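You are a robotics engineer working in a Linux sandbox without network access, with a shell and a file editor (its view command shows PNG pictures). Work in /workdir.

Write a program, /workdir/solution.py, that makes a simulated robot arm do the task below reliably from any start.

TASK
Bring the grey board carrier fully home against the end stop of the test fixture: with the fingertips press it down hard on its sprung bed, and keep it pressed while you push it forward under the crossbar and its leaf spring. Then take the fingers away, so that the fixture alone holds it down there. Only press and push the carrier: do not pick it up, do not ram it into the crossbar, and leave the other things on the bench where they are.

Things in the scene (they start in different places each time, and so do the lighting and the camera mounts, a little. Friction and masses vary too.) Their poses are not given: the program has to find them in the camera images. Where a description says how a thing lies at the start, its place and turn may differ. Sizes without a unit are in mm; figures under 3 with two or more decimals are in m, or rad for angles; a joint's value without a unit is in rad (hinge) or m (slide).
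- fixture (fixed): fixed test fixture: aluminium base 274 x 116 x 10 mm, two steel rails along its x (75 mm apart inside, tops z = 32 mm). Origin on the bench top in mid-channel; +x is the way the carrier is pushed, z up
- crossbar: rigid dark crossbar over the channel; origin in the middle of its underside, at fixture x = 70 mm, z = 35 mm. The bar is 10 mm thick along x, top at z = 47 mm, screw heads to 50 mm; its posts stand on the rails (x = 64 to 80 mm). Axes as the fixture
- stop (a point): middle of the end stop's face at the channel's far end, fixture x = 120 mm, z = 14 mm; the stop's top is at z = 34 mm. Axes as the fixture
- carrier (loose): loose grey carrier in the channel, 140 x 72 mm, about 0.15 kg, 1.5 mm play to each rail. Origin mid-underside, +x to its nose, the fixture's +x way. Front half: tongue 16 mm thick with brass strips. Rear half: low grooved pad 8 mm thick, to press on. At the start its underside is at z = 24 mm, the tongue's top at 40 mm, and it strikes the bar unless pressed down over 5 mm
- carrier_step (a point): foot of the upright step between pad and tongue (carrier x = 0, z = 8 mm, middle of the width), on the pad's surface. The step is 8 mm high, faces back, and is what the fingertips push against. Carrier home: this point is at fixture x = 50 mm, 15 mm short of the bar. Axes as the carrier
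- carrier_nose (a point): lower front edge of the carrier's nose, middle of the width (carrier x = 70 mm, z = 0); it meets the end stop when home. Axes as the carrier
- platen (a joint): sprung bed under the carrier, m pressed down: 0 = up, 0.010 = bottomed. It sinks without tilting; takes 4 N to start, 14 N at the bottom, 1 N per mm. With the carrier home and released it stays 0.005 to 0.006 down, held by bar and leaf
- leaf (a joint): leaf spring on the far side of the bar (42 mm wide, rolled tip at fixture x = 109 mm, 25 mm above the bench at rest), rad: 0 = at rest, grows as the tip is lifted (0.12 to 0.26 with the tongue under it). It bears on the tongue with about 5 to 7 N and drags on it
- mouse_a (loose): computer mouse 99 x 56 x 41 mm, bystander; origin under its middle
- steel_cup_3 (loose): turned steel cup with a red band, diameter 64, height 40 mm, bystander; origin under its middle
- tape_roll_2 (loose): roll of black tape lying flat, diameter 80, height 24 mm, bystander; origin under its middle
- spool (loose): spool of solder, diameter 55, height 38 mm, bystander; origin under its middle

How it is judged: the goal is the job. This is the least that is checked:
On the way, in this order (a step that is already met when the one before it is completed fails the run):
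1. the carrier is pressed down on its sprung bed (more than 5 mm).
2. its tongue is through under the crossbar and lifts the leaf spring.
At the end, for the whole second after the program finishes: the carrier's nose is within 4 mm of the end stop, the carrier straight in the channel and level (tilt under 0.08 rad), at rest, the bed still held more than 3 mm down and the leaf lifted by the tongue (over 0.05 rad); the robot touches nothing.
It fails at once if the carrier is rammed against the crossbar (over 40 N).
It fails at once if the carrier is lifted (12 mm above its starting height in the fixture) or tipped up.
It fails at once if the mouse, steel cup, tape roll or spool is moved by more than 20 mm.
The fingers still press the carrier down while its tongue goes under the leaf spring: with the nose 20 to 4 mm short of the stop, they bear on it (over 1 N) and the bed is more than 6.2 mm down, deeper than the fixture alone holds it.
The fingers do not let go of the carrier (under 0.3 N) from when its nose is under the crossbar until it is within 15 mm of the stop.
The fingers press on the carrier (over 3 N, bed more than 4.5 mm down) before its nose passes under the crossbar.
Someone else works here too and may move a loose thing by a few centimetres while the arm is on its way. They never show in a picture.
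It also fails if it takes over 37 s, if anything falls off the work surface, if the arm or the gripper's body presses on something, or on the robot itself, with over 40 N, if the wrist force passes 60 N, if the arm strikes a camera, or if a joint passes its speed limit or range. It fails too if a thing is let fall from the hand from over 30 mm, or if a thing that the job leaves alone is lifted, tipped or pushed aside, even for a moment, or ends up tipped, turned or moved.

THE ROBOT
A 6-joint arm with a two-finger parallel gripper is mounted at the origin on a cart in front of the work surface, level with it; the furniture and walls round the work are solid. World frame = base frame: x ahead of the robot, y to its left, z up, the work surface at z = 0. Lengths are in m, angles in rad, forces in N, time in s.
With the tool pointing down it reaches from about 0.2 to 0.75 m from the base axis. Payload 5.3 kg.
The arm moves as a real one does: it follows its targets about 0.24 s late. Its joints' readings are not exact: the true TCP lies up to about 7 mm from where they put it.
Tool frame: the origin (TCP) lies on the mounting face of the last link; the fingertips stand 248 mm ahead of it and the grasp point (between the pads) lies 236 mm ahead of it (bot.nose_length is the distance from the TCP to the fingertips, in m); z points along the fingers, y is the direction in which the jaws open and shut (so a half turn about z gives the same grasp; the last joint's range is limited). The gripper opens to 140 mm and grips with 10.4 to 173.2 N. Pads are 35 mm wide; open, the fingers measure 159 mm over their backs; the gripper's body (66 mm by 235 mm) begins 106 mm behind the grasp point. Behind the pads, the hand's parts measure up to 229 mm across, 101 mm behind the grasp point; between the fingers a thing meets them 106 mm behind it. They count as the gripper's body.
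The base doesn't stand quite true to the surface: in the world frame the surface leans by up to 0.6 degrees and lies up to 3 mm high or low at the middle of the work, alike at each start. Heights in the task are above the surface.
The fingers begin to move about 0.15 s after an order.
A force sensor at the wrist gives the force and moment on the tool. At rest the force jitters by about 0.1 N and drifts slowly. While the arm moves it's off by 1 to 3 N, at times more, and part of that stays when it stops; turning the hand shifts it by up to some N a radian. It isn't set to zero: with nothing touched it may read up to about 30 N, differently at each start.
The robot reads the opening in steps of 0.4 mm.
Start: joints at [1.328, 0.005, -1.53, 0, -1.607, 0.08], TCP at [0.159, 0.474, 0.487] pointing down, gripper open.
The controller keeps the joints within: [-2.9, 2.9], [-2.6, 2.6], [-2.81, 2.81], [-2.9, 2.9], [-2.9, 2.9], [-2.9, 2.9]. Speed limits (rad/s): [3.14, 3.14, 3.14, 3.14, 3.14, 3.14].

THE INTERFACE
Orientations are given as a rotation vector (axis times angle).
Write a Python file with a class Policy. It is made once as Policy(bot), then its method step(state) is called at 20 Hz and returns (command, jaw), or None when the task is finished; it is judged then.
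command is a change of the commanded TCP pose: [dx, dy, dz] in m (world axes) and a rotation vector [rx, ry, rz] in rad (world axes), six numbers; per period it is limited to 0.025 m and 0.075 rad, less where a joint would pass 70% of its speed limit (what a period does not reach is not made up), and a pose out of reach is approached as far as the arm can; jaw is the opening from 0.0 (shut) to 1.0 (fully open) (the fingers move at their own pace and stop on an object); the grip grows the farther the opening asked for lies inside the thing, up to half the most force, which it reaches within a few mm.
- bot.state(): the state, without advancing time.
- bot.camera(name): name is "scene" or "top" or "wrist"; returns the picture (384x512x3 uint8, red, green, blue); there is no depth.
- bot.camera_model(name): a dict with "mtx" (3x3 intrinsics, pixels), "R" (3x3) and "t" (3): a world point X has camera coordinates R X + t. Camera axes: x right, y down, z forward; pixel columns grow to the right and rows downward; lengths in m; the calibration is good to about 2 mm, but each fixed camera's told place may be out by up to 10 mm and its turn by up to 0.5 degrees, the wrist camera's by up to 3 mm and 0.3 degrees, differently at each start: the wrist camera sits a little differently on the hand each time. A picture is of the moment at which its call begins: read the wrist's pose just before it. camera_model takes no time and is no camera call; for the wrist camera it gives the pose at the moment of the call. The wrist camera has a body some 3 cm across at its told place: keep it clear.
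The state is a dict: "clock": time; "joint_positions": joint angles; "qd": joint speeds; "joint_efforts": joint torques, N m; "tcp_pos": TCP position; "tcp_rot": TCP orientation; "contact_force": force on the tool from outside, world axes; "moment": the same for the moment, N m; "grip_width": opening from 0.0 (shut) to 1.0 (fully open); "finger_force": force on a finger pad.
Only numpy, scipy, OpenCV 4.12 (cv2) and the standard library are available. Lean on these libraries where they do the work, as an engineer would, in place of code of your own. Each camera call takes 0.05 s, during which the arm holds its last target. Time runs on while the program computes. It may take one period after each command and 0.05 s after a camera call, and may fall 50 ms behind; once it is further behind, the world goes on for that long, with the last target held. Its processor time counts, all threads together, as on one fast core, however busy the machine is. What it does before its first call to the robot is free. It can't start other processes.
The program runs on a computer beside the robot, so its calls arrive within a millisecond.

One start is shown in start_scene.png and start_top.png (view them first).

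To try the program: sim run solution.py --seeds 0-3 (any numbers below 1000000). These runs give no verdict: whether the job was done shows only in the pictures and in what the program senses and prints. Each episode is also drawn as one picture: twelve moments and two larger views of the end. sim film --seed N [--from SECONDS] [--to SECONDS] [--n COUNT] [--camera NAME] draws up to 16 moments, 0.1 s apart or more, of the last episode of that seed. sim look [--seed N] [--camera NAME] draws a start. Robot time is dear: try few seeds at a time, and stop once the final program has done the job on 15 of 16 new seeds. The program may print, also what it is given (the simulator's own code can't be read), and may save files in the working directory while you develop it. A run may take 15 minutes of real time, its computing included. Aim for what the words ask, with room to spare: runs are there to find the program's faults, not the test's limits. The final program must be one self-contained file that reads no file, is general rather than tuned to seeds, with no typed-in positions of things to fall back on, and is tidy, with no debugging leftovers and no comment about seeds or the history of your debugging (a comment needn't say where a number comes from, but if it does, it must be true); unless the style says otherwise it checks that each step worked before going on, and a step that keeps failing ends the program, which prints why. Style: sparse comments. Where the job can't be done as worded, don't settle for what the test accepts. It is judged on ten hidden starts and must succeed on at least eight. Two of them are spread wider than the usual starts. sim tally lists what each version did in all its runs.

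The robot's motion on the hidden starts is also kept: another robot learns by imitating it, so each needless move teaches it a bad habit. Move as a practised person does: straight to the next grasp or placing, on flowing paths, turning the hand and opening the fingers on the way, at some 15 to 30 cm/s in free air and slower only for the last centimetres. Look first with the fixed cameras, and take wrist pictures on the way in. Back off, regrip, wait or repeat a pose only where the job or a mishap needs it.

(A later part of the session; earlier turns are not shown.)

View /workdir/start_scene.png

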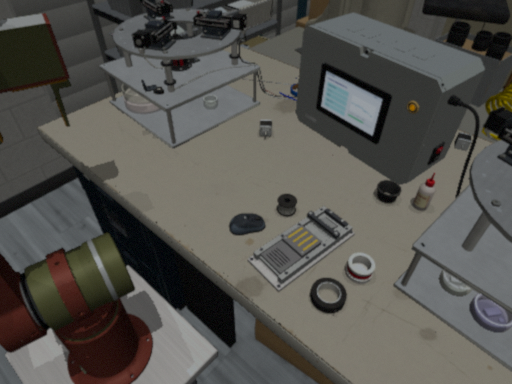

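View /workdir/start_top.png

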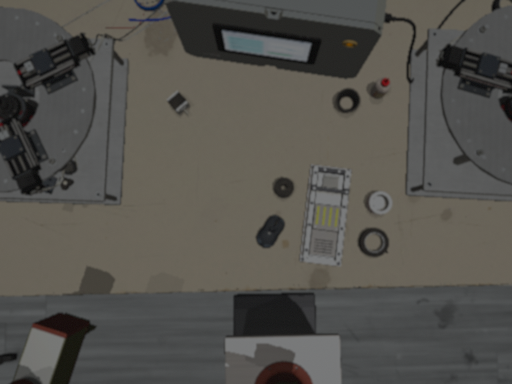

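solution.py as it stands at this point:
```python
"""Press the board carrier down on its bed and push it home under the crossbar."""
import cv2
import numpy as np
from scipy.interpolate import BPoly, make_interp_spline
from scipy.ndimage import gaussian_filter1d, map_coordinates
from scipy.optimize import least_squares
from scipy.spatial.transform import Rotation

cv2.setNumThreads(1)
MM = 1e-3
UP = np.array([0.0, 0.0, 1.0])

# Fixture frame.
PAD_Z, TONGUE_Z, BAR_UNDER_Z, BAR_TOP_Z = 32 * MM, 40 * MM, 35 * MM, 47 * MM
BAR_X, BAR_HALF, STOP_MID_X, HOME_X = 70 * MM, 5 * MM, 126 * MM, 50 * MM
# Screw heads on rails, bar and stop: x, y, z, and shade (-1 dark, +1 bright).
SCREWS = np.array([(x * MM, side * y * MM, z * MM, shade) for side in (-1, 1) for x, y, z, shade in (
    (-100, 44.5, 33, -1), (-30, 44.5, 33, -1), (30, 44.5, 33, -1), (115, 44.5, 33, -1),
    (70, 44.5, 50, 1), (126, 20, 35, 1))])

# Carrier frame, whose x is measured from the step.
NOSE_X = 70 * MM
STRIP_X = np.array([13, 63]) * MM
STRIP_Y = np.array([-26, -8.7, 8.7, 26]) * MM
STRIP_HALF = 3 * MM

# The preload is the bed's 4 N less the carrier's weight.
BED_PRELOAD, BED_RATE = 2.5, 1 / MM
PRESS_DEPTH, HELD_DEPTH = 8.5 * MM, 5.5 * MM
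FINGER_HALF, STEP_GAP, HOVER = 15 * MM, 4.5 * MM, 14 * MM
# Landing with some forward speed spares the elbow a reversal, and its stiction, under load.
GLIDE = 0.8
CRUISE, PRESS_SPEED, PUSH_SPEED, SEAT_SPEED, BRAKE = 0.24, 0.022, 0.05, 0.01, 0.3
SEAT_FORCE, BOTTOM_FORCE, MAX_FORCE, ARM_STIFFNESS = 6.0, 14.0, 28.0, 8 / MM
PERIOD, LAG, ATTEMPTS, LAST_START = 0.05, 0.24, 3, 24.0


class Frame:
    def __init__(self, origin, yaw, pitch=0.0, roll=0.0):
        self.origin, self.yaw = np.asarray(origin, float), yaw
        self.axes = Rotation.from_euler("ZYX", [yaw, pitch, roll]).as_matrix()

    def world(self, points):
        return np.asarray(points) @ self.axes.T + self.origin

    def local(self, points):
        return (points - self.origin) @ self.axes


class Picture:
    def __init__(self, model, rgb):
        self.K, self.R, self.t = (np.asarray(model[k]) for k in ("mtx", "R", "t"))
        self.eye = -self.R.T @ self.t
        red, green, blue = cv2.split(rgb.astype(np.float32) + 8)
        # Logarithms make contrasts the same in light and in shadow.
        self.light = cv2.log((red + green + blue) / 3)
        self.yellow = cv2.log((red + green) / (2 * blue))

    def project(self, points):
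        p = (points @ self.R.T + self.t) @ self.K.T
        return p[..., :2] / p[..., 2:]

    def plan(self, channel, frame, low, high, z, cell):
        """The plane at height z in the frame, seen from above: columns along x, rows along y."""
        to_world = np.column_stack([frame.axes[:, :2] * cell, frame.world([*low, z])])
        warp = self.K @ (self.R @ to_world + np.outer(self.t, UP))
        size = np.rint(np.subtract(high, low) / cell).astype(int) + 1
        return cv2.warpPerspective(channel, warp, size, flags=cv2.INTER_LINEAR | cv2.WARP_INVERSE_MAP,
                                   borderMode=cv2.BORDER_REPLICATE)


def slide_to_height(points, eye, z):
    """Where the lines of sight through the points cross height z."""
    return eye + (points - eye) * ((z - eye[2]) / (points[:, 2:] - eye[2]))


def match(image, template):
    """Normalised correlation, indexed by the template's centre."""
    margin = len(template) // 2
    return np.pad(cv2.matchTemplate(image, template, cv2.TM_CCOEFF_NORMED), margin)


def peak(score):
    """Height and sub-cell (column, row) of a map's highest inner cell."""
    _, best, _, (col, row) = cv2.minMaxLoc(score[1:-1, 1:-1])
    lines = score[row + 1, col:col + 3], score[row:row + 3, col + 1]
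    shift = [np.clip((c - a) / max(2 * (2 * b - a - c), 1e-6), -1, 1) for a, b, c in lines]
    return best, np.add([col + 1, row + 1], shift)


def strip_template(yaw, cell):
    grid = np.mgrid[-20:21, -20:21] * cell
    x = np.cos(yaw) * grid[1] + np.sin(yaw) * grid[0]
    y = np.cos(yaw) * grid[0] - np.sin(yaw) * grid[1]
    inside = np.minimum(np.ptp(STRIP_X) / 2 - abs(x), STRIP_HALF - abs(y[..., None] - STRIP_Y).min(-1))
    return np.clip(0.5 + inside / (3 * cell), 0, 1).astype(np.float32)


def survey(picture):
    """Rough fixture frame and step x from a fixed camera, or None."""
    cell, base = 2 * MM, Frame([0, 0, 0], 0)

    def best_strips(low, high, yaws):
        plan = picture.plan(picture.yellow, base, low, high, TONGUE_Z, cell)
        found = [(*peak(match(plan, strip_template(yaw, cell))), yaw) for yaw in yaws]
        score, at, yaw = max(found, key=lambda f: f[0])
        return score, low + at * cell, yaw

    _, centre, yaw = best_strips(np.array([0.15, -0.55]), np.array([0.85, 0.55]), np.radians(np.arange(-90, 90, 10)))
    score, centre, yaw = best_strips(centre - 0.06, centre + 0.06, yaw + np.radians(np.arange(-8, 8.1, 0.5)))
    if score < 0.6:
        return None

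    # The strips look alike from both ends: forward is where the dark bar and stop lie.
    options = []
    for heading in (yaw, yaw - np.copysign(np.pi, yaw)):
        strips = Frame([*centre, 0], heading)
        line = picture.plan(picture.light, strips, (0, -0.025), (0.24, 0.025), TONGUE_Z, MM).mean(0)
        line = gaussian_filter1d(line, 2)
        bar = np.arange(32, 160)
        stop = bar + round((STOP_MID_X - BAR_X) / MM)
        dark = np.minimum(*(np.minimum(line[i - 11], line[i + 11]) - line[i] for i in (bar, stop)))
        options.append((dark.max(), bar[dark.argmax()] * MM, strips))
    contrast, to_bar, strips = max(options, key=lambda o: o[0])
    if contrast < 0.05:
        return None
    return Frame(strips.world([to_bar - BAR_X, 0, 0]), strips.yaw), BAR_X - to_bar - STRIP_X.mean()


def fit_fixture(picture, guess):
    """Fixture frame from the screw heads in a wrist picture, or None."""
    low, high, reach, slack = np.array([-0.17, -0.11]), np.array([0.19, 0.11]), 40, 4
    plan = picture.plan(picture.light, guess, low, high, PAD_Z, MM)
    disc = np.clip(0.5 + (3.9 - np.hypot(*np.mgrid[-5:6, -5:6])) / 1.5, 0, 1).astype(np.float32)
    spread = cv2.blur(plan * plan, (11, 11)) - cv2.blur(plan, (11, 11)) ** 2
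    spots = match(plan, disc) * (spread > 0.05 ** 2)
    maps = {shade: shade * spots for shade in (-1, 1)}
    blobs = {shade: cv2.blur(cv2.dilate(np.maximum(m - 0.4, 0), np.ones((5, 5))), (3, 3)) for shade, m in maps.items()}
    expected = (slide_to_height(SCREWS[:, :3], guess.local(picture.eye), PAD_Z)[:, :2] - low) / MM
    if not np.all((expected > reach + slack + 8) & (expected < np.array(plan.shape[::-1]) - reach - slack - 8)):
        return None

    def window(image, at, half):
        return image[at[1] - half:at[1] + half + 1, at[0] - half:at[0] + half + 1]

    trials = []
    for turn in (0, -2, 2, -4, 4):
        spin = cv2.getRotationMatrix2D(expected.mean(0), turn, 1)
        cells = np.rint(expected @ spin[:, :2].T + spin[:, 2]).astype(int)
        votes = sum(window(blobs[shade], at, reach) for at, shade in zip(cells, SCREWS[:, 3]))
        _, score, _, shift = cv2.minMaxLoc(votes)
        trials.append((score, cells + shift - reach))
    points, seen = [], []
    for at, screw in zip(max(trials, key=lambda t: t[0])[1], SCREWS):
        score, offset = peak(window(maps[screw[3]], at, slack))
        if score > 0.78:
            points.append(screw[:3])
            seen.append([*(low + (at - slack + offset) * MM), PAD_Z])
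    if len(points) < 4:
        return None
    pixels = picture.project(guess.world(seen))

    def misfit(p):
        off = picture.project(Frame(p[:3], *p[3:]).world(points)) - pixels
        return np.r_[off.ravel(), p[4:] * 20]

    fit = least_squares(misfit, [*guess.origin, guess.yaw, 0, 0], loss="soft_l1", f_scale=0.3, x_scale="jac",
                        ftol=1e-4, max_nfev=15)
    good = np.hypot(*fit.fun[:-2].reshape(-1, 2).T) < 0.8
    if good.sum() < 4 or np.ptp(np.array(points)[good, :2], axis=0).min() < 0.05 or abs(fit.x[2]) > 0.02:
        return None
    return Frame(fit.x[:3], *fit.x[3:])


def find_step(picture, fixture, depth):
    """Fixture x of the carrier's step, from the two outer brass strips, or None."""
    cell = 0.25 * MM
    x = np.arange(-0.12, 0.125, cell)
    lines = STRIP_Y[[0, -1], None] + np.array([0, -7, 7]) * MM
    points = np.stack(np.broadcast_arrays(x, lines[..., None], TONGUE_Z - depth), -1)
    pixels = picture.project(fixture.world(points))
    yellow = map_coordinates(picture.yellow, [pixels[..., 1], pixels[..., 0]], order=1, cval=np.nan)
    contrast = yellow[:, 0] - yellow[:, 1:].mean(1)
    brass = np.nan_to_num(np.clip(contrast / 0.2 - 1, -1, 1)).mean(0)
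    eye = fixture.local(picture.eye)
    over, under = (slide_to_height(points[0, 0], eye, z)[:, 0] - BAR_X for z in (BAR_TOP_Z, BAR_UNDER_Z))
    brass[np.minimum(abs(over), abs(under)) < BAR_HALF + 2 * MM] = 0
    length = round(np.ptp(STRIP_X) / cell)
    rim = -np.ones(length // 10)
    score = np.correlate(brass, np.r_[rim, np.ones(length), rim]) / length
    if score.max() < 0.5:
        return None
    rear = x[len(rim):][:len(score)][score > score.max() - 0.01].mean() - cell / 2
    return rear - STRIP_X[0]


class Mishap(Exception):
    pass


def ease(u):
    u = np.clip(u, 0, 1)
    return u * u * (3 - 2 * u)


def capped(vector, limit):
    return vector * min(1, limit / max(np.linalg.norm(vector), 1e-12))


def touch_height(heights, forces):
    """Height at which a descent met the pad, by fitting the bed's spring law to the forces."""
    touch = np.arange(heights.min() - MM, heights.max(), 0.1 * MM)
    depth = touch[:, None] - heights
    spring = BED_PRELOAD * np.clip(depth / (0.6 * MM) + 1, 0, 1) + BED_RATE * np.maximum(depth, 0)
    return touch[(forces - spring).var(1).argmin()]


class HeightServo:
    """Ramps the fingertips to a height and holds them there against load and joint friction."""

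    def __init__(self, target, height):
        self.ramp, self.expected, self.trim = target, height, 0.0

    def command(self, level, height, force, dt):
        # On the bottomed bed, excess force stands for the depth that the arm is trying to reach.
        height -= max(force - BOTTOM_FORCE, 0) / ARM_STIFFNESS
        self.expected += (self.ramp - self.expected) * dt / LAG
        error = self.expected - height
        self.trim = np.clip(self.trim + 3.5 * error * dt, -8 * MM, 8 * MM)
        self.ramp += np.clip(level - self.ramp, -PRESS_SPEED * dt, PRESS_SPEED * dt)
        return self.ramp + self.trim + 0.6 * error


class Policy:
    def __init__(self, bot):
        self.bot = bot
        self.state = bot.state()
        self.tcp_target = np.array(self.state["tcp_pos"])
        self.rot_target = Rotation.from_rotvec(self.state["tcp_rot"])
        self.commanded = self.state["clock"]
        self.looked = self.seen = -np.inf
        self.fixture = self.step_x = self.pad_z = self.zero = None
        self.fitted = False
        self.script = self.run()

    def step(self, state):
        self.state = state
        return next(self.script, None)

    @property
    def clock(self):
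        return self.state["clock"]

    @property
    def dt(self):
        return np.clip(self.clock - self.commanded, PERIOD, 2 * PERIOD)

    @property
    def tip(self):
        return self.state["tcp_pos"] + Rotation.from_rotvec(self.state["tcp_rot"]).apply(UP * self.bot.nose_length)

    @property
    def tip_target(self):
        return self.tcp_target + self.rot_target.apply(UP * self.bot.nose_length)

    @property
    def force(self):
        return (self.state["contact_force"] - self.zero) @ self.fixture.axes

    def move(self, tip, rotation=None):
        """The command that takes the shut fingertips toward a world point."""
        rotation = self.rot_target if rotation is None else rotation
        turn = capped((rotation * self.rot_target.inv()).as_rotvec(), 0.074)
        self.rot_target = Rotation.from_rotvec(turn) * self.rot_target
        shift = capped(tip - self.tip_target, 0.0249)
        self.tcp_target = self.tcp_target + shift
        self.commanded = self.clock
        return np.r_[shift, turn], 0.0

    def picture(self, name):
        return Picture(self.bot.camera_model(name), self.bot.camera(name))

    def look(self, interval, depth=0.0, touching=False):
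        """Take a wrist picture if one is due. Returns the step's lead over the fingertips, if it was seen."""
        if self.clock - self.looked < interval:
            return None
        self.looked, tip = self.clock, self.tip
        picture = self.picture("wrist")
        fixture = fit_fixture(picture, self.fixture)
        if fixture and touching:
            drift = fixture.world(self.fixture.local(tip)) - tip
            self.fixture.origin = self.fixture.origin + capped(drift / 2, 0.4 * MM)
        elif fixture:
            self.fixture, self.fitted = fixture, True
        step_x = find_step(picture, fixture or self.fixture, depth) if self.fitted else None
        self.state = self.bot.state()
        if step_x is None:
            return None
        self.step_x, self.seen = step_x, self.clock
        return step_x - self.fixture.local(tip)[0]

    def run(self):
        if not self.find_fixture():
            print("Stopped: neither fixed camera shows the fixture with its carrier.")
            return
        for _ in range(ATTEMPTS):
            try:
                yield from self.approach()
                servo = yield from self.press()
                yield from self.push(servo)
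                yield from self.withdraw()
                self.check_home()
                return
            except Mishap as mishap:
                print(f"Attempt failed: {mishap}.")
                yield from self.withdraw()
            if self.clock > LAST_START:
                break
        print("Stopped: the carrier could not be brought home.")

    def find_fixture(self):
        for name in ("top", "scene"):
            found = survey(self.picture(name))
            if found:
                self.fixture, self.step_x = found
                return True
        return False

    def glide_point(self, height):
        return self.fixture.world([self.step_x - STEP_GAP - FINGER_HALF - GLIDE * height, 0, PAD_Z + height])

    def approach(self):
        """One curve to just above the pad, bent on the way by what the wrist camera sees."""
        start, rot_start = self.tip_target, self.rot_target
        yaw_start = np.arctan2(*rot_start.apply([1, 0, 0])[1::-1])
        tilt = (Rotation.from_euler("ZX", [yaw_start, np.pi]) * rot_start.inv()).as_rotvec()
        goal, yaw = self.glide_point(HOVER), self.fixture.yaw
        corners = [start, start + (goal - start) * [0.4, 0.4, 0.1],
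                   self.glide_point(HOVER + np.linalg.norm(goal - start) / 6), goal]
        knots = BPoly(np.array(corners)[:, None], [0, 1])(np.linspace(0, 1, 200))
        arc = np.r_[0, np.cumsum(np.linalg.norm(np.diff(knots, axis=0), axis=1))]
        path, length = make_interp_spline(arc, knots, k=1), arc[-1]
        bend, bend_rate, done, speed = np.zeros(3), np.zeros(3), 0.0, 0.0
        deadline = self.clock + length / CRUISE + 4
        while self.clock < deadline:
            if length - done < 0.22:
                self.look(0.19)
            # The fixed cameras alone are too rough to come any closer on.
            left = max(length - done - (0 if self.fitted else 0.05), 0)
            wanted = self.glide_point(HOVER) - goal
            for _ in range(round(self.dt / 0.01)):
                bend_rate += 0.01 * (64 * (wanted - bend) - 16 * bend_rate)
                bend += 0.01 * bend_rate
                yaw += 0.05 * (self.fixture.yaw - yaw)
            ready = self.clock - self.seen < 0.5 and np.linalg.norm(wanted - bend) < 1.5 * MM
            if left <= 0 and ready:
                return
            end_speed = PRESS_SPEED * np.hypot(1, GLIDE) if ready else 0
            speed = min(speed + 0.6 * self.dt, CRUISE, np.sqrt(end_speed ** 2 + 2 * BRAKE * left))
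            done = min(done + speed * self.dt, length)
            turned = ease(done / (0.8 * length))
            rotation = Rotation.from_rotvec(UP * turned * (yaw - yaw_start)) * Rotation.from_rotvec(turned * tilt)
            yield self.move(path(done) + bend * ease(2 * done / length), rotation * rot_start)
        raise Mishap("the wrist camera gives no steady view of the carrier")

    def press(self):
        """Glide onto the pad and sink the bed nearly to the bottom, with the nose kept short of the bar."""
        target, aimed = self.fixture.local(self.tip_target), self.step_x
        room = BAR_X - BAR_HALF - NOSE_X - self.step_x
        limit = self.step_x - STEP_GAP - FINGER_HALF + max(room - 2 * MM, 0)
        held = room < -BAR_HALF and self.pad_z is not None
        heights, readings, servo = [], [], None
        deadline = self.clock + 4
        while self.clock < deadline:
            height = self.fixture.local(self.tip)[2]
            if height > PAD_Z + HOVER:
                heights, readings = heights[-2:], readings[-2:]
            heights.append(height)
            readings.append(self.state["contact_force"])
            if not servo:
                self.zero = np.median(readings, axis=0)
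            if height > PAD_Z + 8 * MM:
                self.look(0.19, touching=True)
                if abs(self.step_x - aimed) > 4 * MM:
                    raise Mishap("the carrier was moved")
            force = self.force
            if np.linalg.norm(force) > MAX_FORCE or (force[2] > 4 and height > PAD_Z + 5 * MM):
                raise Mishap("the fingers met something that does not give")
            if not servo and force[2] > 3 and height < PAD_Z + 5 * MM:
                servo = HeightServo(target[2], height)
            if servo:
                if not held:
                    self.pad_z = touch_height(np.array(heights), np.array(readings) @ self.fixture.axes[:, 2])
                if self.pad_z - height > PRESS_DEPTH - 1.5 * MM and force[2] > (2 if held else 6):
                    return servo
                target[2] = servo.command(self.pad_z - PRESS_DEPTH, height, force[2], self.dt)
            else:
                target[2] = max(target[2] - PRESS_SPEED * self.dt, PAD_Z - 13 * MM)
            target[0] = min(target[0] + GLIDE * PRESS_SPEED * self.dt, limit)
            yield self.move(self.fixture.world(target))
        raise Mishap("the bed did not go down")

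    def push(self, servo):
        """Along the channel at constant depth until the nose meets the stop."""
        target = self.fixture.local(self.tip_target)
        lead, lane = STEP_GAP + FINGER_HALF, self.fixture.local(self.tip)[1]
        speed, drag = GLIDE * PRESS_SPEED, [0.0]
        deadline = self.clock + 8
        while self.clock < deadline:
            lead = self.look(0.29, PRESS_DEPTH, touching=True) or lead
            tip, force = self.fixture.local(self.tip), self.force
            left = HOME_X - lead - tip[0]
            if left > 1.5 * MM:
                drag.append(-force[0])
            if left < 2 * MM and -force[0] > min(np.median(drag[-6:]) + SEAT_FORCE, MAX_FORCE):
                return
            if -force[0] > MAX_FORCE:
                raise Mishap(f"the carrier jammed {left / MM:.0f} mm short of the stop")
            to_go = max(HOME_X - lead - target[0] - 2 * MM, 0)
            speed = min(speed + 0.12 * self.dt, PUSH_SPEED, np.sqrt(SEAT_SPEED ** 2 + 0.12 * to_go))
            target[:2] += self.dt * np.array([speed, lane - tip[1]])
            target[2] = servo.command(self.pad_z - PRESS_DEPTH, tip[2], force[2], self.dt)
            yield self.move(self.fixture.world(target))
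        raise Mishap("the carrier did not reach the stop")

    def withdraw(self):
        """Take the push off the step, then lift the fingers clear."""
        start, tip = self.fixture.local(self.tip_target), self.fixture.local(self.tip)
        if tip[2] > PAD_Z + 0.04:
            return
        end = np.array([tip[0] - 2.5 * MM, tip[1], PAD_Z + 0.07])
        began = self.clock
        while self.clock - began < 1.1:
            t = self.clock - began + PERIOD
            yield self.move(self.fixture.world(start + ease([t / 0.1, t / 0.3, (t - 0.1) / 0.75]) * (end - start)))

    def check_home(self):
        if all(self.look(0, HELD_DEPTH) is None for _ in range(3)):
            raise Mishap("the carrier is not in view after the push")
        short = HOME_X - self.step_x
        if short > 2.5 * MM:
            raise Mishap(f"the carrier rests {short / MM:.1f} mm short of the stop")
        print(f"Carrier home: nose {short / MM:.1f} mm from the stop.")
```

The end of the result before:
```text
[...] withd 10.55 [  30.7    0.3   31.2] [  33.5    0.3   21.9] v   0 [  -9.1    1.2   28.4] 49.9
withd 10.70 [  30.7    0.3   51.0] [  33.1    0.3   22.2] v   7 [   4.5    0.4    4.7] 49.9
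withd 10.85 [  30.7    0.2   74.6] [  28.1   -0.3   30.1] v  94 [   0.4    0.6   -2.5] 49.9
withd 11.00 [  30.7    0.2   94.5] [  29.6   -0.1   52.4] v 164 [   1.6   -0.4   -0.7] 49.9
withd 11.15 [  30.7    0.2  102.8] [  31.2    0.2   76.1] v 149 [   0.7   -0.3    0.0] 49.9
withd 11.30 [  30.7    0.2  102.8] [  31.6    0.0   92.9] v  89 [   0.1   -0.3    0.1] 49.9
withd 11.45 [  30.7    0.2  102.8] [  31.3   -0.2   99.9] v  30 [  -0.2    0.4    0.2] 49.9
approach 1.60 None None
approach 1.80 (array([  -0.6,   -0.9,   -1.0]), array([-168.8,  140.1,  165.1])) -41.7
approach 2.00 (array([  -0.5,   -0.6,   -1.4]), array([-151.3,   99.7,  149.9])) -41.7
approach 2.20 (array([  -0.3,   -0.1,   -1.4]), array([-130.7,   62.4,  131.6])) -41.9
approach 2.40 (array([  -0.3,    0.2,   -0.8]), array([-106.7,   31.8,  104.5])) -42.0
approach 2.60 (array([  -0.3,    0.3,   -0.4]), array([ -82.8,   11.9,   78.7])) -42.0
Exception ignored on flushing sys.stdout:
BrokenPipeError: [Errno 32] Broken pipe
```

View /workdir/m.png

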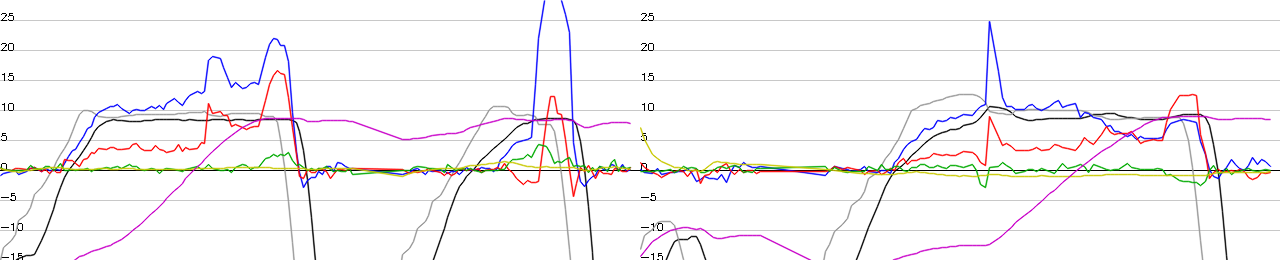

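```bash
cd /workdir; python3 - <<'E'
s=open('solution.py').read()
def r(a,b):
    global s
    assert s.count(a)==1,a
    s=s.replace(a,b)
r("""        deadline = self.clock + length / CRUISE + 4
""","""        cruise = min(CRUISE, TURN_SPEED * length / max(abs(yaw - yaw_start), 0.1))
        deadline = self.clock + length / cruise + 4
""")
r("0.6 * self.dt, CRUISE,","0.6 * self.dt, cruise,")
r("""            ready = self.clock - self.seen < 0.5 and np.linalg.norm(wanted - bend) < 1.5 * MM
""","""            askew = abs(self.rot_target.apply([1, 0, 0]) @ self.fixture.axes[:, 1])
            ready = self.clock - self.seen < 0.5 and np.linalg.norm(wanted - bend) < 1.5 * MM and askew < 0.03
""")
r("""CRUISE, PRESS_SPEED, PUSH_SPEED, SEAT_SPEED, BRAKE = 0.24, 0.022, 0.05, 0.01, 0.3
""","""CRUISE, TURN_SPEED, BRAKE = 0.24, 0.9, 0.3
PRESS_SPEED, PUSH_SPEED, SEAT_SPEED = 0.022, 0.05, 0.01
""")
r("""        speed, drag = GLIDE * PRESS_SPEED, [0.0]
""","""        speed, drag, hold = GLIDE * PRESS_SPEED, [0.0], []
""")
r("""            left = HOME_X - lead - tip[0]
""","""            left = HOME_X - lead - tip[0]
            hold.append((self.pad_z - tip[2], force[2]))
""")
r("""SEAT_FORCE, MAX_FORCE):
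                return
""","""SEAT_FORCE, MAX_FORCE):
                depth, pressure = np.min(hold, axis=0)
                print(f"Seated, held at least {depth / MM:.1f} mm down with at least {pressure:.1f} N.")
                return
""")
r("""        print(f"Carrier home: nose {short / MM:.1f} mm from the stop.")""","""        print(f"Carrier home: gap to the stop reads {short / MM:.1f} mm.")""")
r("# The fixed cameras alone are too rough to come any closer on.","# The last stretch waits until the wrist camera has found the fixture.")
r("""def touch_height(heights, forces):""","""def touch_height(heights, forces):""")
open('solution.py','w').write(s)
E
cat solution.py; sim run solution.py --seeds 2000-2007
```

```text
"""Press the board carrier down on its bed and push it home under the crossbar."""
import cv2
import numpy as np
from scipy.interpolate import BPoly, make_interp_spline
from scipy.ndimage import gaussian_filter1d, map_coordinates
from scipy.optimize import least_squares
from scipy.spatial.transform import Rotation

cv2.setNumThreads(1)
MM = 1e-3
UP = np.array([0.0, 0.0, 1.0])

# Fixture frame.
PAD_Z, TONGUE_Z, BAR_UNDER_Z, BAR_TOP_Z = 32 * MM, 40 * MM, 35 * MM, 47 * MM
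BAR_X, BAR_HALF, STOP_MID_X, HOME_X = 70 * MM, 5 * MM, 126 * MM, 50 * MM
# Screw heads on rails, bar and stop: x, y, z, and shade (-1 dark, +1 bright).
SCREWS = np.array([(x * MM, side * y * MM, z * MM, shade) for side in (-1, 1) for x, y, z, shade in (
    (-100, 44.5, 33, -1), (-30, 44.5, 33, -1), (30, 44.5, 33, -1), (115, 44.5, 33, -1),
    (70, 44.5, 50, 1), (126, 20, 35, 1))])

# Carrier frame, whose x is measured from the step.
NOSE_X = 70 * MM
STRIP_X = np.array([13, 63]) * MM
STRIP_Y = np.array([-26, -8.7, 8.7, 26]) * MM
STRIP_HALF = 3 * MM

# The preload is the bed's 4 N less the carrier's weight.
BED_PRELOAD, BED_RATE = 2.5, 1 / MM
PRESS_DEPTH, HELD_DEPTH = 8.5 * MM, 5.5 * MM
FINGER_HALF, STEP_GAP, HOVER = 15 * MM, 4.5 * MM, 14 * MM
# Landing with some forward speed spares the elbow a reversal, and its stiction, under load.
GLIDE = 0.8
CRUISE, TURN_SPEED, BRAKE = 0.24, 0.9, 0.3
PRESS_SPEED, PUSH_SPEED, SEAT_SPEED = 0.022, 0.05, 0.01
SEAT_FORCE, BOTTOM_FORCE, MAX_FORCE, ARM_STIFFNESS = 6.0, 14.0, 28.0, 8 / MM
PERIOD, LAG, ATTEMPTS, LAST_START = 0.05, 0.24, 3, 24.0


class Frame:
    def __init__(self, origin, yaw, pitch=0.0, roll=0.0):
        self.origin, self.yaw = np.asarray(origin, float), yaw
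        self.axes = Rotation.from_euler("ZYX", [yaw, pitch, roll]).as_matrix()

    def world(self, points):
        return np.asarray(points) @ self.axes.T + self.origin

    def local(self, points):
        return (points - self.origin) @ self.axes


class Picture:
    def __init__(self, model, rgb):
        self.K, self.R, self.t = (np.asarray(model[k]) for k in ("mtx", "R", "t"))
        self.eye = -self.R.T @ self.t
        red, green, blue = cv2.split(rgb.astype(np.float32) + 8)
        # Logarithms make contrasts the same in light and in shadow.
        self.light = cv2.log((red + green + blue) / 3)
        self.yellow = cv2.log((red + green) / (2 * blue))

    def project(self, points):
        p = (points @ self.R.T + self.t) @ self.K.T
        return p[..., :2] / p[..., 2:]

    def plan(self, channel, frame, low, high, z, cell):
        """The plane at height z in the frame, seen from above: columns along x, rows along y."""
        to_world = np.column_stack([frame.axes[:, :2] * cell, frame.world([*low, z])])
        warp = self.K @ (self.R @ to_world + np.outer(self.t, UP))
        size = np.rint(np.subtract(high, low) / cell).astype(int) + 1
        return cv2.warpPerspective(channel, warp, size, flags=cv2.INTER_LINEAR | cv2.WARP_INVERSE_MAP,
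                                   borderMode=cv2.BORDER_REPLICATE)


def slide_to_height(points, eye, z):
    """Where the lines of sight through the points cross height z."""
    return eye + (points - eye) * ((z - eye[2]) / (points[:, 2:] - eye[2]))


def match(image, template):
    """Normalised correlation, indexed by the template's centre."""
    margin = len(template) // 2
    return np.pad(cv2.matchTemplate(image, template, cv2.TM_CCOEFF_NORMED), margin)


def peak(score):
    """Height and sub-cell (column, row) of a map's highest inner cell."""
    _, best, _, (col, row) = cv2.minMaxLoc(score[1:-1, 1:-1])
    lines = score[row + 1, col:col + 3], score[row:row + 3, col + 1]
    shift = [np.clip((c - a) / max(2 * (2 * b - a - c), 1e-6), -1, 1) for a, b, c in lines]
    return best, np.add([col + 1, row + 1], shift)


def strip_template(yaw, cell):
    grid = np.mgrid[-20:21, -20:21] * cell
    x = np.cos(yaw) * grid[1] + np.sin(yaw) * grid[0]
    y = np.cos(yaw) * grid[0] - np.sin(yaw) * grid[1]
    inside = np.minimum(np.ptp(STRIP_X) / 2 - abs(x), STRIP_HALF - abs(y[..., None] - STRIP_Y).min(-1))
    return np.clip(0.5 + inside / (3 * cell), 0, 1).astype(np.float32)


def survey(picture):
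    """Rough fixture frame and step x from a fixed camera, or None."""
    cell, base = 2 * MM, Frame([0, 0, 0], 0)

    def best_strips(low, high, yaws):
        plan = picture.plan(picture.yellow, base, low, high, TONGUE_Z, cell)
        found = [(*peak(match(plan, strip_template(yaw, cell))), yaw) for yaw in yaws]
        score, at, yaw = max(found, key=lambda f: f[0])
        return score, low + at * cell, yaw

    _, centre, yaw = best_strips(np.array([0.15, -0.55]), np.array([0.85, 0.55]), np.radians(np.arange(-90, 90, 10)))
    score, centre, yaw = best_strips(centre - 0.06, centre + 0.06, yaw + np.radians(np.arange(-8, 8.1, 0.5)))
    if score < 0.6:
        return None

    # The strips look alike from both ends: forward is where the dark bar and stop lie.
    options = []
    for heading in (yaw, yaw - np.copysign(np.pi, yaw)):
        strips = Frame([*centre, 0], heading)
        line = picture.plan(picture.light, strips, (0, -0.025), (0.24, 0.025), TONGUE_Z, MM).mean(0)
        line = gaussian_filter1d(line, 2)
        bar = np.arange(32, 160)
        stop = bar + round((STOP_MID_X - BAR_X) / MM)
        dark = np.minimum(*(np.minimum(line[i - 11], line[i + 11]) - line[i] for i in (bar, stop)))
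        options.append((dark.max(), bar[dark.argmax()] * MM, strips))
    contrast, to_bar, strips = max(options, key=lambda o: o[0])
    if contrast < 0.05:
        return None
    return Frame(strips.world([to_bar - BAR_X, 0, 0]), strips.yaw), BAR_X - to_bar - STRIP_X.mean()


def fit_fixture(picture, guess):
    """Fixture frame from the screw heads in a wrist picture, or None."""
    low, high, reach, slack = np.array([-0.17, -0.11]), np.array([0.19, 0.11]), 40, 4
    plan = picture.plan(picture.light, guess, low, high, PAD_Z, MM)
    disc = np.clip(0.5 + (3.9 - np.hypot(*np.mgrid[-5:6, -5:6])) / 1.5, 0, 1).astype(np.float32)
    spread = cv2.blur(plan * plan, (11, 11)) - cv2.blur(plan, (11, 11)) ** 2
    spots = match(plan, disc) * (spread > 0.05 ** 2)
    maps = {shade: shade * spots for shade in (-1, 1)}
    blobs = {shade: cv2.blur(cv2.dilate(np.maximum(m - 0.4, 0), np.ones((5, 5))), (3, 3)) for shade, m in maps.items()}
    expected = (slide_to_height(SCREWS[:, :3], guess.local(picture.eye), PAD_Z)[:, :2] - low) / MM
    if not np.all((expected > reach + slack + 8) & (expected < np.array(plan.shape[::-1]) - reach - slack - 8)):
        return None

    def window(image, at, half):
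        return image[at[1] - half:at[1] + half + 1, at[0] - half:at[0] + half + 1]

    trials = []
    for turn in (0, -2, 2, -4, 4):
        spin = cv2.getRotationMatrix2D(expected.mean(0), turn, 1)
        cells = np.rint(expected @ spin[:, :2].T + spin[:, 2]).astype(int)
        votes = sum(window(blobs[shade], at, reach) for at, shade in zip(cells, SCREWS[:, 3]))
        _, score, _, shift = cv2.minMaxLoc(votes)
        trials.append((score, cells + shift - reach))
    points, seen = [], []
    for at, screw in zip(max(trials, key=lambda t: t[0])[1], SCREWS):
        score, offset = peak(window(maps[screw[3]], at, slack))
        if score > 0.78:
            points.append(screw[:3])
            seen.append([*(low + (at - slack + offset) * MM), PAD_Z])
    if len(points) < 4:
        return None
    pixels = picture.project(guess.world(seen))

    def misfit(p):
        off = picture.project(Frame(p[:3], *p[3:]).world(points)) - pixels
        return np.r_[off.ravel(), p[4:] * 20]

    fit = least_squares(misfit, [*guess.origin, guess.yaw, 0, 0], loss="soft_l1", f_scale=0.3, x_scale="jac",
                        ftol=1e-4, max_nfev=15)
    good = np.hypot(*fit.fun[:-2].reshape(-1, 2).T) < 0.8
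    if good.sum() < 4 or np.ptp(np.array(points)[good, :2], axis=0).min() < 0.05 or abs(fit.x[2]) > 0.02:
        return None
    return Frame(fit.x[:3], *fit.x[3:])


def find_step(picture, fixture, depth):
    """Fixture x of the carrier's step, from the two outer brass strips, or None."""
    cell = 0.25 * MM
    x = np.arange(-0.12, 0.125, cell)
    lines = STRIP_Y[[0, -1], None] + np.array([0, -7, 7]) * MM
    points = np.stack(np.broadcast_arrays(x, lines[..., None], TONGUE_Z - depth), -1)
    pixels = picture.project(fixture.world(points))
    yellow = map_coordinates(picture.yellow, [pixels[..., 1], pixels[..., 0]], order=1, cval=np.nan)
    contrast = yellow[:, 0] - yellow[:, 1:].mean(1)
    brass = np.nan_to_num(np.clip(contrast / 0.2 - 1, -1, 1)).mean(0)
    eye = fixture.local(picture.eye)
    over, under = (slide_to_height(points[0, 0], eye, z)[:, 0] - BAR_X for z in (BAR_TOP_Z, BAR_UNDER_Z))
    brass[np.minimum(abs(over), abs(under)) < BAR_HALF + 2 * MM] = 0
    length = round(np.ptp(STRIP_X) / cell)
    rim = -np.ones(length // 10)
    score = np.correlate(brass, np.r_[rim, np.ones(length), rim]) / length
    if score.max() < 0.5:
        return None
    rear = x[len(rim):][:len(score)][score > score.max() - 0.01].mean() - cell / 2
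    return rear - STRIP_X[0]


class Mishap(Exception):
    pass


def ease(u):
    u = np.clip(u, 0, 1)
    return u * u * (3 - 2 * u)


def capped(vector, limit):
    return vector * min(1, limit / max(np.linalg.norm(vector), 1e-12))


def touch_height(heights, forces):
    """Height at which a descent met the pad, by fitting the bed's spring law to the forces."""
    touch = np.arange(heights.min() - MM, heights.max(), 0.1 * MM)
    depth = touch[:, None] - heights
    spring = BED_PRELOAD * np.clip(depth / (0.6 * MM) + 1, 0, 1) + BED_RATE * np.maximum(depth, 0)
    return touch[(forces - spring).var(1).argmin()]


class HeightServo:
    """Ramps the fingertips to a height and holds them there against load and joint friction."""

    def __init__(self, target, height):
        self.ramp, self.expected, self.trim = target, height, 0.0

    def command(self, level, height, force, dt):
        # On the bottomed bed, excess force stands for the depth that the arm is trying to reach.
        height -= max(force - BOTTOM_FORCE, 0) / ARM_STIFFNESS
        self.expected += (self.ramp - self.expected) * dt / LAG
        error = self.expected - height
        self.trim = np.clip(self.trim + 3.5 * error * dt, -8 * MM, 8 * MM)
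        self.ramp += np.clip(level - self.ramp, -PRESS_SPEED * dt, PRESS_SPEED * dt)
        return self.ramp + self.trim + 0.6 * error


class Policy:
    def __init__(self, bot):
        self.bot = bot
        self.state = bot.state()
        self.tcp_target = np.array(self.state["tcp_pos"])
        self.rot_target = Rotation.from_rotvec(self.state["tcp_rot"])
        self.commanded = self.state["clock"]
        self.looked = self.seen = -np.inf
        self.fixture = self.step_x = self.pad_z = self.zero = None
        self.fitted = False
        self.script = self.run()

    def step(self, state):
        self.state = state
        return next(self.script, None)

    @property
    def clock(self):
        return self.state["clock"]

    @property
    def dt(self):
        return np.clip(self.clock - self.commanded, PERIOD, 2 * PERIOD)

    @property
    def tip(self):
        return self.state["tcp_pos"] + Rotation.from_rotvec(self.state["tcp_rot"]).apply(UP * self.bot.nose_length)

    @property
    def tip_target(self):
        return self.tcp_target + self.rot_target.apply(UP * self.bot.nose_length)

    @property
    def force(self):
        return (self.state["contact_force"] - self.zero) @ self.fixture.axes

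    def move(self, tip, rotation=None):
        """The command that takes the shut fingertips toward a world point."""
        rotation = self.rot_target if rotation is None else rotation
        turn = capped((rotation * self.rot_target.inv()).as_rotvec(), 0.074)
        self.rot_target = Rotation.from_rotvec(turn) * self.rot_target
        shift = capped(tip - self.tip_target, 0.0249)
        self.tcp_target = self.tcp_target + shift
        self.commanded = self.clock
        return np.r_[shift, turn], 0.0

    def picture(self, name):
        return Picture(self.bot.camera_model(name), self.bot.camera(name))

    def look(self, interval, depth=0.0, touching=False):
        """Take a wrist picture if one is due. Returns the step's lead over the fingertips, if it was seen."""
        if self.clock - self.looked < interval:
            return None
        self.looked, tip = self.clock, self.tip
        picture = self.picture("wrist")
        fixture = fit_fixture(picture, self.fixture)
        if fixture and touching:
            drift = fixture.world(self.fixture.local(tip)) - tip
            self.fixture.origin = self.fixture.origin + capped(drift / 2, 0.4 * MM)
        elif fixture:
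            self.fixture, self.fitted = fixture, True
        step_x = find_step(picture, fixture or self.fixture, depth) if self.fitted else None
        self.state = self.bot.state()
        if step_x is None:
            return None
        self.step_x, self.seen = step_x, self.clock
        return step_x - self.fixture.local(tip)[0]

    def run(self):
        if not self.find_fixture():
            print("Stopped: neither fixed camera shows the fixture with its carrier.")
            return
        for _ in range(ATTEMPTS):
            try:
                yield from self.approach()
                servo = yield from self.press()
                yield from self.push(servo)
                yield from self.withdraw()
                self.check_home()
                return
            except Mishap as mishap:
                print(f"Attempt failed: {mishap}.")
                yield from self.withdraw()
            if self.clock > LAST_START:
                break
        print("Stopped: the carrier could not be brought home.")

    def find_fixture(self):
        for name in ("top", "scene"):
            found = survey(self.picture(name))
            if found:
                self.fixture, self.step_x = found
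                return True
        return False

    def glide_point(self, height):
        return self.fixture.world([self.step_x - STEP_GAP - FINGER_HALF - GLIDE * height, 0, PAD_Z + height])

    def approach(self):
        """One curve to just above the pad, bent on the way by what the wrist camera sees."""
        start, rot_start = self.tip_target, self.rot_target
        yaw_start = np.arctan2(*rot_start.apply([1, 0, 0])[1::-1])
        tilt = (Rotation.from_euler("ZX", [yaw_start, np.pi]) * rot_start.inv()).as_rotvec()
        goal, yaw = self.glide_point(HOVER), self.fixture.yaw
        corners = [start, start + (goal - start) * [0.4, 0.4, 0.1],
                   self.glide_point(HOVER + np.linalg.norm(goal - start) / 6), goal]
        knots = BPoly(np.array(corners)[:, None], [0, 1])(np.linspace(0, 1, 200))
        arc = np.r_[0, np.cumsum(np.linalg.norm(np.diff(knots, axis=0), axis=1))]
        path, length = make_interp_spline(arc, knots, k=1), arc[-1]
        bend, bend_rate, done, speed = np.zeros(3), np.zeros(3), 0.0, 0.0
        cruise = min(CRUISE, TURN_SPEED * length / max(abs(yaw - yaw_start), 0.1))
        deadline = self.clock + length / cruise + 4
        while self.clock < deadline:
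            if length - done < 0.22:
                self.look(0.19)
            # The last stretch waits until the wrist camera has found the fixture.
            left = max(length - done - (0 if self.fitted else 0.05), 0)
            wanted = self.glide_point(HOVER) - goal
            for _ in range(round(self.dt / 0.01)):
                bend_rate += 0.01 * (64 * (wanted - bend) - 16 * bend_rate)
                bend += 0.01 * bend_rate
                yaw += 0.05 * (self.fixture.yaw - yaw)
            askew = abs(self.rot_target.apply([1, 0, 0]) @ self.fixture.axes[:, 1])
            ready = self.clock - self.seen < 0.5 and np.linalg.norm(wanted - bend) < 1.5 * MM and askew < 0.03
            if left <= 0 and ready:
                return
            end_speed = PRESS_SPEED * np.hypot(1, GLIDE) if ready else 0
            speed = min(speed + 0.6 * self.dt, cruise, np.sqrt(end_speed ** 2 + 2 * BRAKE * left))
            done = min(done + speed * self.dt, length)
            turned = ease(done / (0.8 * length))
            rotation = Rotation.from_rotvec(UP * turned * (yaw - yaw_start)) * Rotation.from_rotvec(turned * tilt)
            yield self.move(path(done) + bend * ease(2 * done / length), rotation * rot_start)
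        raise Mishap("the wrist camera gives no steady view of the carrier")

    def press(self):
        """Glide onto the pad and sink the bed nearly to the bottom, with the nose kept short of the bar."""
        target, aimed = self.fixture.local(self.tip_target), self.step_x
        room = BAR_X - BAR_HALF - NOSE_X - self.step_x
        limit = self.step_x - STEP_GAP - FINGER_HALF + max(room - 2 * MM, 0)
        held = room < -BAR_HALF and self.pad_z is not None
        heights, readings, servo = [], [], None
        deadline = self.clock + 4
        while self.clock < deadline:
            height = self.fixture.local(self.tip)[2]
            if height > PAD_Z + HOVER:
                heights, readings = heights[-2:], readings[-2:]
            heights.append(height)
            readings.append(self.state["contact_force"])
            if not servo:
                self.zero = np.median(readings, axis=0)
            if height > PAD_Z + 8 * MM:
                self.look(0.19, touching=True)
                if abs(self.step_x - aimed) > 4 * MM:
                    raise Mishap("the carrier was moved")
            force = self.force
            if np.linalg.norm(force) > MAX_FORCE or (force[2] > 4 and height > PAD_Z + 5 * MM):
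                raise Mishap("the fingers met something that does not give")
            if not servo and force[2] > 3 and height < PAD_Z + 5 * MM:
                servo = HeightServo(target[2], height)
            if servo:
                if not held:
                    self.pad_z = touch_height(np.array(heights), np.array(readings) @ self.fixture.axes[:, 2])
                if self.pad_z - height > PRESS_DEPTH - 1.5 * MM and force[2] > (2 if held else 6):
                    return servo
                target[2] = servo.command(self.pad_z - PRESS_DEPTH, height, force[2], self.dt)
            else:
                target[2] = max(target[2] - PRESS_SPEED * self.dt, PAD_Z - 13 * MM)
            target[0] = min(target[0] + GLIDE * PRESS_SPEED * self.dt, limit)
            yield self.move(self.fixture.world(target))
        raise Mishap("the bed did not go down")

    def push(self, servo):
        """Along the channel at constant depth until the nose meets the stop."""
        target = self.fixture.local(self.tip_target)
        lead, lane = STEP_GAP + FINGER_HALF, self.fixture.local(self.tip)[1]
        speed, drag, hold = GLIDE * PRESS_SPEED, [0.0], []
        deadline = self.clock + 8
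        while self.clock < deadline:
            lead = self.look(0.29, PRESS_DEPTH, touching=True) or lead
            tip, force = self.fixture.local(self.tip), self.force
            left = HOME_X - lead - tip[0]
            hold.append((self.pad_z - tip[2], force[2]))
            if left > 1.5 * MM:
                drag.append(-force[0])
            if left < 2 * MM and -force[0] > min(np.median(drag[-6:]) + SEAT_FORCE, MAX_FORCE):
                depth, pressure = np.min(hold, axis=0)
                print(f"Seated, held at least {depth / MM:.1f} mm down with at least {pressure:.1f} N.")
                return
            if -force[0] > MAX_FORCE:
                raise Mishap(f"the carrier jammed {left / MM:.0f} mm short of the stop")
            to_go = max(HOME_X - lead - target[0] - 2 * MM, 0)
            speed = min(speed + 0.12 * self.dt, PUSH_SPEED, np.sqrt(SEAT_SPEED ** 2 + 0.12 * to_go))
            target[:2] += self.dt * np.array([speed, lane - tip[1]])
            target[2] = servo.command(self.pad_z - PRESS_DEPTH, tip[2], force[2], self.dt)
            yield self.move(self.fixture.world(target))
        raise Mishap("the carrier did not reach the stop")

    def withdraw(self):
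        """Take the push off the step, then lift the fingers clear."""
        start, tip = self.fixture.local(self.tip_target), self.fixture.local(self.tip)
        if tip[2] > PAD_Z + 0.04:
            return
        end = np.array([tip[0] - 2.5 * MM, tip[1], PAD_Z + 0.07])
        began = self.clock
        while self.clock - began < 1.1:
            t = self.clock - began + PERIOD
            yield self.move(self.fixture.world(start + ease([t / 0.1, t / 0.3, (t - 0.1) / 0.75]) * (end - start)))

    def check_home(self):
        if all(self.look(0, HELD_DEPTH) is None for _ in range(3)):
            raise Mishap("the carrier is not in view after the push")
        short = HOME_X - self.step_x
        if short > 2.5 * MM:
            raise Mishap(f"the carrier rests {short / MM:.1f} mm short of the stop")
        print(f"Carrier home: gap to the stop reads {short / MM:.1f} mm.")
seed 2000: ran (8.5 s)
  peaks (forces smoothed over 0.04 s; joint_speed as a share of its limit): {'wrist_N': 20.72, 'joint_speed': 0.19}
  printed:
    Seated, held at least 7.7 mm down with at least 6.8 N.
    Carrier home: gap to the stop reads 0.1 mm.
seed 2001: ran (9.0 s)
  peaks (forces smoothed over 0.04 s; joint_speed as a share of its limit): {'wrist_N': 18.25, 'joint_speed': 0.21}
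  printed:
    Seated, held at least 7.9 mm down with at least 4.9 N.
    Carrier home: gap to the stop reads -0.4 mm.
seed 2002: ran (7.9 s)
  peaks (forces smoothed over 0.04 s; joint_speed as a share of its limit): {'wrist_N': 19.91, 'joint_speed': 0.31}
  printed:
    Seated, held at least 7.9 mm down with at least 5.8 N.
    Carrier home: gap to the stop reads -0.5 mm.
seed 2003: ran (8.25 s)
  peaks (forces smoothed over 0.04 s; joint_speed as a share of its limit): {'wrist_N': 16.54, 'joint_speed': 0.18}
  printed:
    Seated, held at least 7.9 mm down with at least 5.5 N.
    Carrier home: gap to the stop reads -0.3 mm.
seed 2004: ran (8.8 s)
  peaks (forces smoothed over 0.04 s; joint_speed as a share of its limit): {'wrist_N': 14.96, 'joint_speed': 0.21}
  printed:
    Seated, held at least 7.8 mm down with at least 5.3 N.
    Carrier home: gap to the stop reads -0.4 mm.
seed 2005: ran (9.3 s)
  peaks (forces smoothed over 0.04 s; joint_speed as a share of its limit): {'wrist_N': 16.32, 'joint_speed': 0.24}
  printed:
    Seated, held at least 7.8 mm down with at least 5.6 N.
    Carrier home: gap to the stop reads -0.4 mm.
seed 2006: ran (8.5 s)
  peaks (forces smoothed over 0.04 s; joint_speed as a share of its limit): {'wrist_N': 18.8, 'joint_speed': 0.2}
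  printed:
    Seated, held at least 7.7 mm down with at least 5.3 N.
    Carrier home: gap to the stop reads -0.3 mm.
seed 2007: ran (9.25 s)
  peaks (forces smoothed over 0.04 s; joint_speed as a share of its limit): {'wrist_N': 17.29, 'joint_speed': 0.22}
  printed:
    Seated, held at least 7.6 mm down with at least 5.0 N.
    Carrier home: gap to the stop reads -0.4 mm.
seed 2000 drawn, picture: /workdir/pics/film_21_2000.png
seed 2001 drawn, picture: /workdir/pics/film_21_2001.png
seed 2002 drawn, picture: /workdir/pics/film_21_2002.png
seed 2003 drawn, picture: /workdir/pics/film_21_2003.png
seed 2004 drawn, picture: /workdir/pics/film_21_2004.png
seed 2005 drawn, picture: /workdir/pics/film_21_2005.png
seed 2006 drawn, picture: /workdir/pics/film_21_2006.png
seed 2007 drawn, picture: /workdir/pics/film_21_2007.png
8 run
```

```bash
cd /workdir; sim run solution.py --seeds 2008-2015 | grep -v drawn; python3 -c "
import cv2,glob,numpy as np
F=sorted(glob.glob('pics/film_*_20??.png'),key=lambda f:f[-8:]);print(len(F))
I=[cv2.imread(f) for f in F]
g=lambda T:np.vstack([np.hstack(T[i:i+4]) for i in range(0,16,4)])
cv2.imwrite('m.png',g([i[745:1030,80:540] for i in I]))
"; sim tally
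```

View /workdir/m.png

```text
seed 2008: ran (9.0 s)
  peaks (forces smoothed over 0.04 s; joint_speed as a share of its limit): {'wrist_N': 16.9, 'joint_speed': 0.21}
  printed:
    Seated, held at least 7.7 mm down with at least 5.4 N.
    Carrier home: gap to the stop reads -0.5 mm.
seed 2009: ran (8.65 s)
  peaks (forces smoothed over 0.04 s; joint_speed as a share of its limit): {'wrist_N': 16.62, 'joint_speed': 0.17}
  printed:
    Seated, held at least 7.7 mm down with at least 5.2 N.
    Carrier home: gap to the stop reads -0.6 mm.
seed 2010: ran (8.55 s)
  peaks (forces smoothed over 0.04 s; joint_speed as a share of its limit): {'wrist_N': 18.3, 'joint_speed': 0.17}
  printed:
    Seated, held at least 7.9 mm down with at least 4.8 N.
    Carrier home: gap to the stop reads -0.4 mm.
seed 2011: ran (8.9 s)
  peaks (forces smoothed over 0.04 s; joint_speed as a share of its limit): {'wrist_N': 15.88, 'joint_speed': 0.23}
  printed:
    Seated, held at least 7.9 mm down with at least 4.6 N.
    Carrier home: gap to the stop reads -0.3 mm.
seed 2012: ran (8.9 s)
  peaks (forces smoothed over 0.04 s; joint_speed as a share of its limit): {'wrist_N': 15.94, 'joint_speed': 0.19}
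  printed:
    Seated, held at least 7.8 mm down with at least 4.0 N.
    Carrier home: gap to the stop reads -0.4 mm.
seed 2013: ran (8.95 s)
  peaks (forces smoothed over 0.04 s; joint_speed as a share of its limit): {'wrist_N': 17.66, 'joint_speed': 0.23}
  printed:
    Seated, held at least 7.5 mm down with at least 5.7 N.
    Carrier home: gap to the stop reads -0.3 mm.
seed 2014: ran (8.4 s)
  peaks (forces smoothed over 0.04 s; joint_speed as a share of its limit): {'wrist_N': 20.54, 'joint_speed': 0.17}
  printed:
    Seated, held at least 7.6 mm down with at least 5.4 N.
    Carrier home: gap to the stop reads -0.3 mm.
seed 2015: ran (9.4 s)
  peaks (forces smoothed over 0.04 s; joint_speed as a share of its limit): {'wrist_N': 19.76, 'joint_speed': 0.23}
  printed:
    Seated, held at least 7.6 mm down with at least 6.2 N.
    Carrier home: gap to the stop reads -0.4 mm.
8 run
16
version 1, probe0.py: 1 runs, on seeds 0; peak wrist force 0 N, highest fall 0 mm, largest shift of a thing to be left alone 0 mm
version 2, probe1.py: 1 runs, on seeds 0; peak wrist force 40 N, highest fall 0 mm, largest shift of a thing to be left alone 0 mm
version 3, dev.py: 1 runs, on seeds 0; peak wrist force 33 N, highest fall 0 mm, largest shift of a thing to be left alone 0 mm
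version 4, dev.py: 4 runs, on seeds 0-3; peak wrist force 27 N, highest fall 0 mm, largest shift of a thing to be left alone 0 mm
version 5, dev.py: 4 runs, on seeds 100,106,126,128; peak wrist force 28 N, highest fall 0 mm, largest shift of a thing to be left alone 0 mm
version 6, inj_a.py: 1 runs, on seeds 3; peak wrist force 34 N, highest fall 0 mm, largest shift of a thing to be left alone 0 mm
version 7, inj_b.py: 1 runs, on seeds 1; peak wrist force 21 N, highest fall 0 mm, largest shift of a thing to be left alone 0 mm
version 8, solution.py as it stands: 16 runs, on seeds 2000-2015; peak wrist force 21 N, highest fall 0 mm, largest shift of a thing to be left alone 0 mm
```

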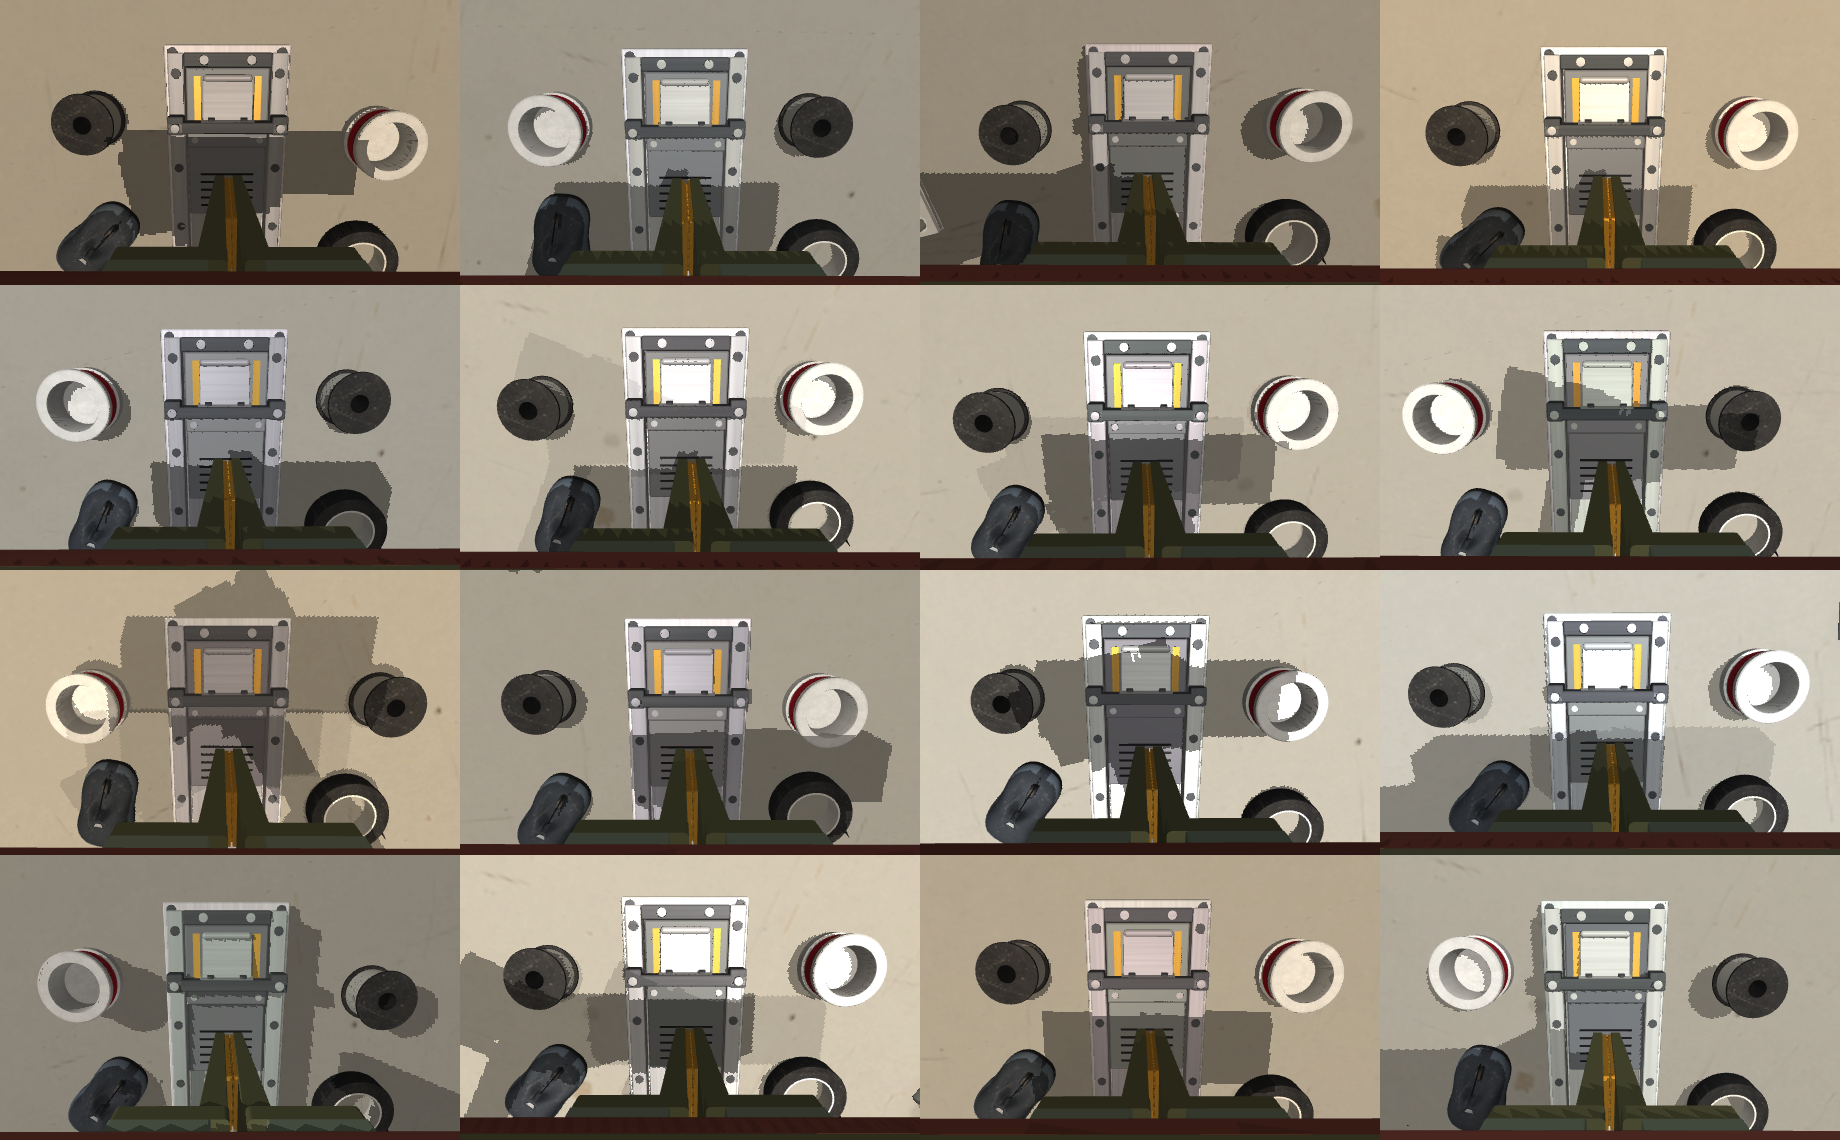

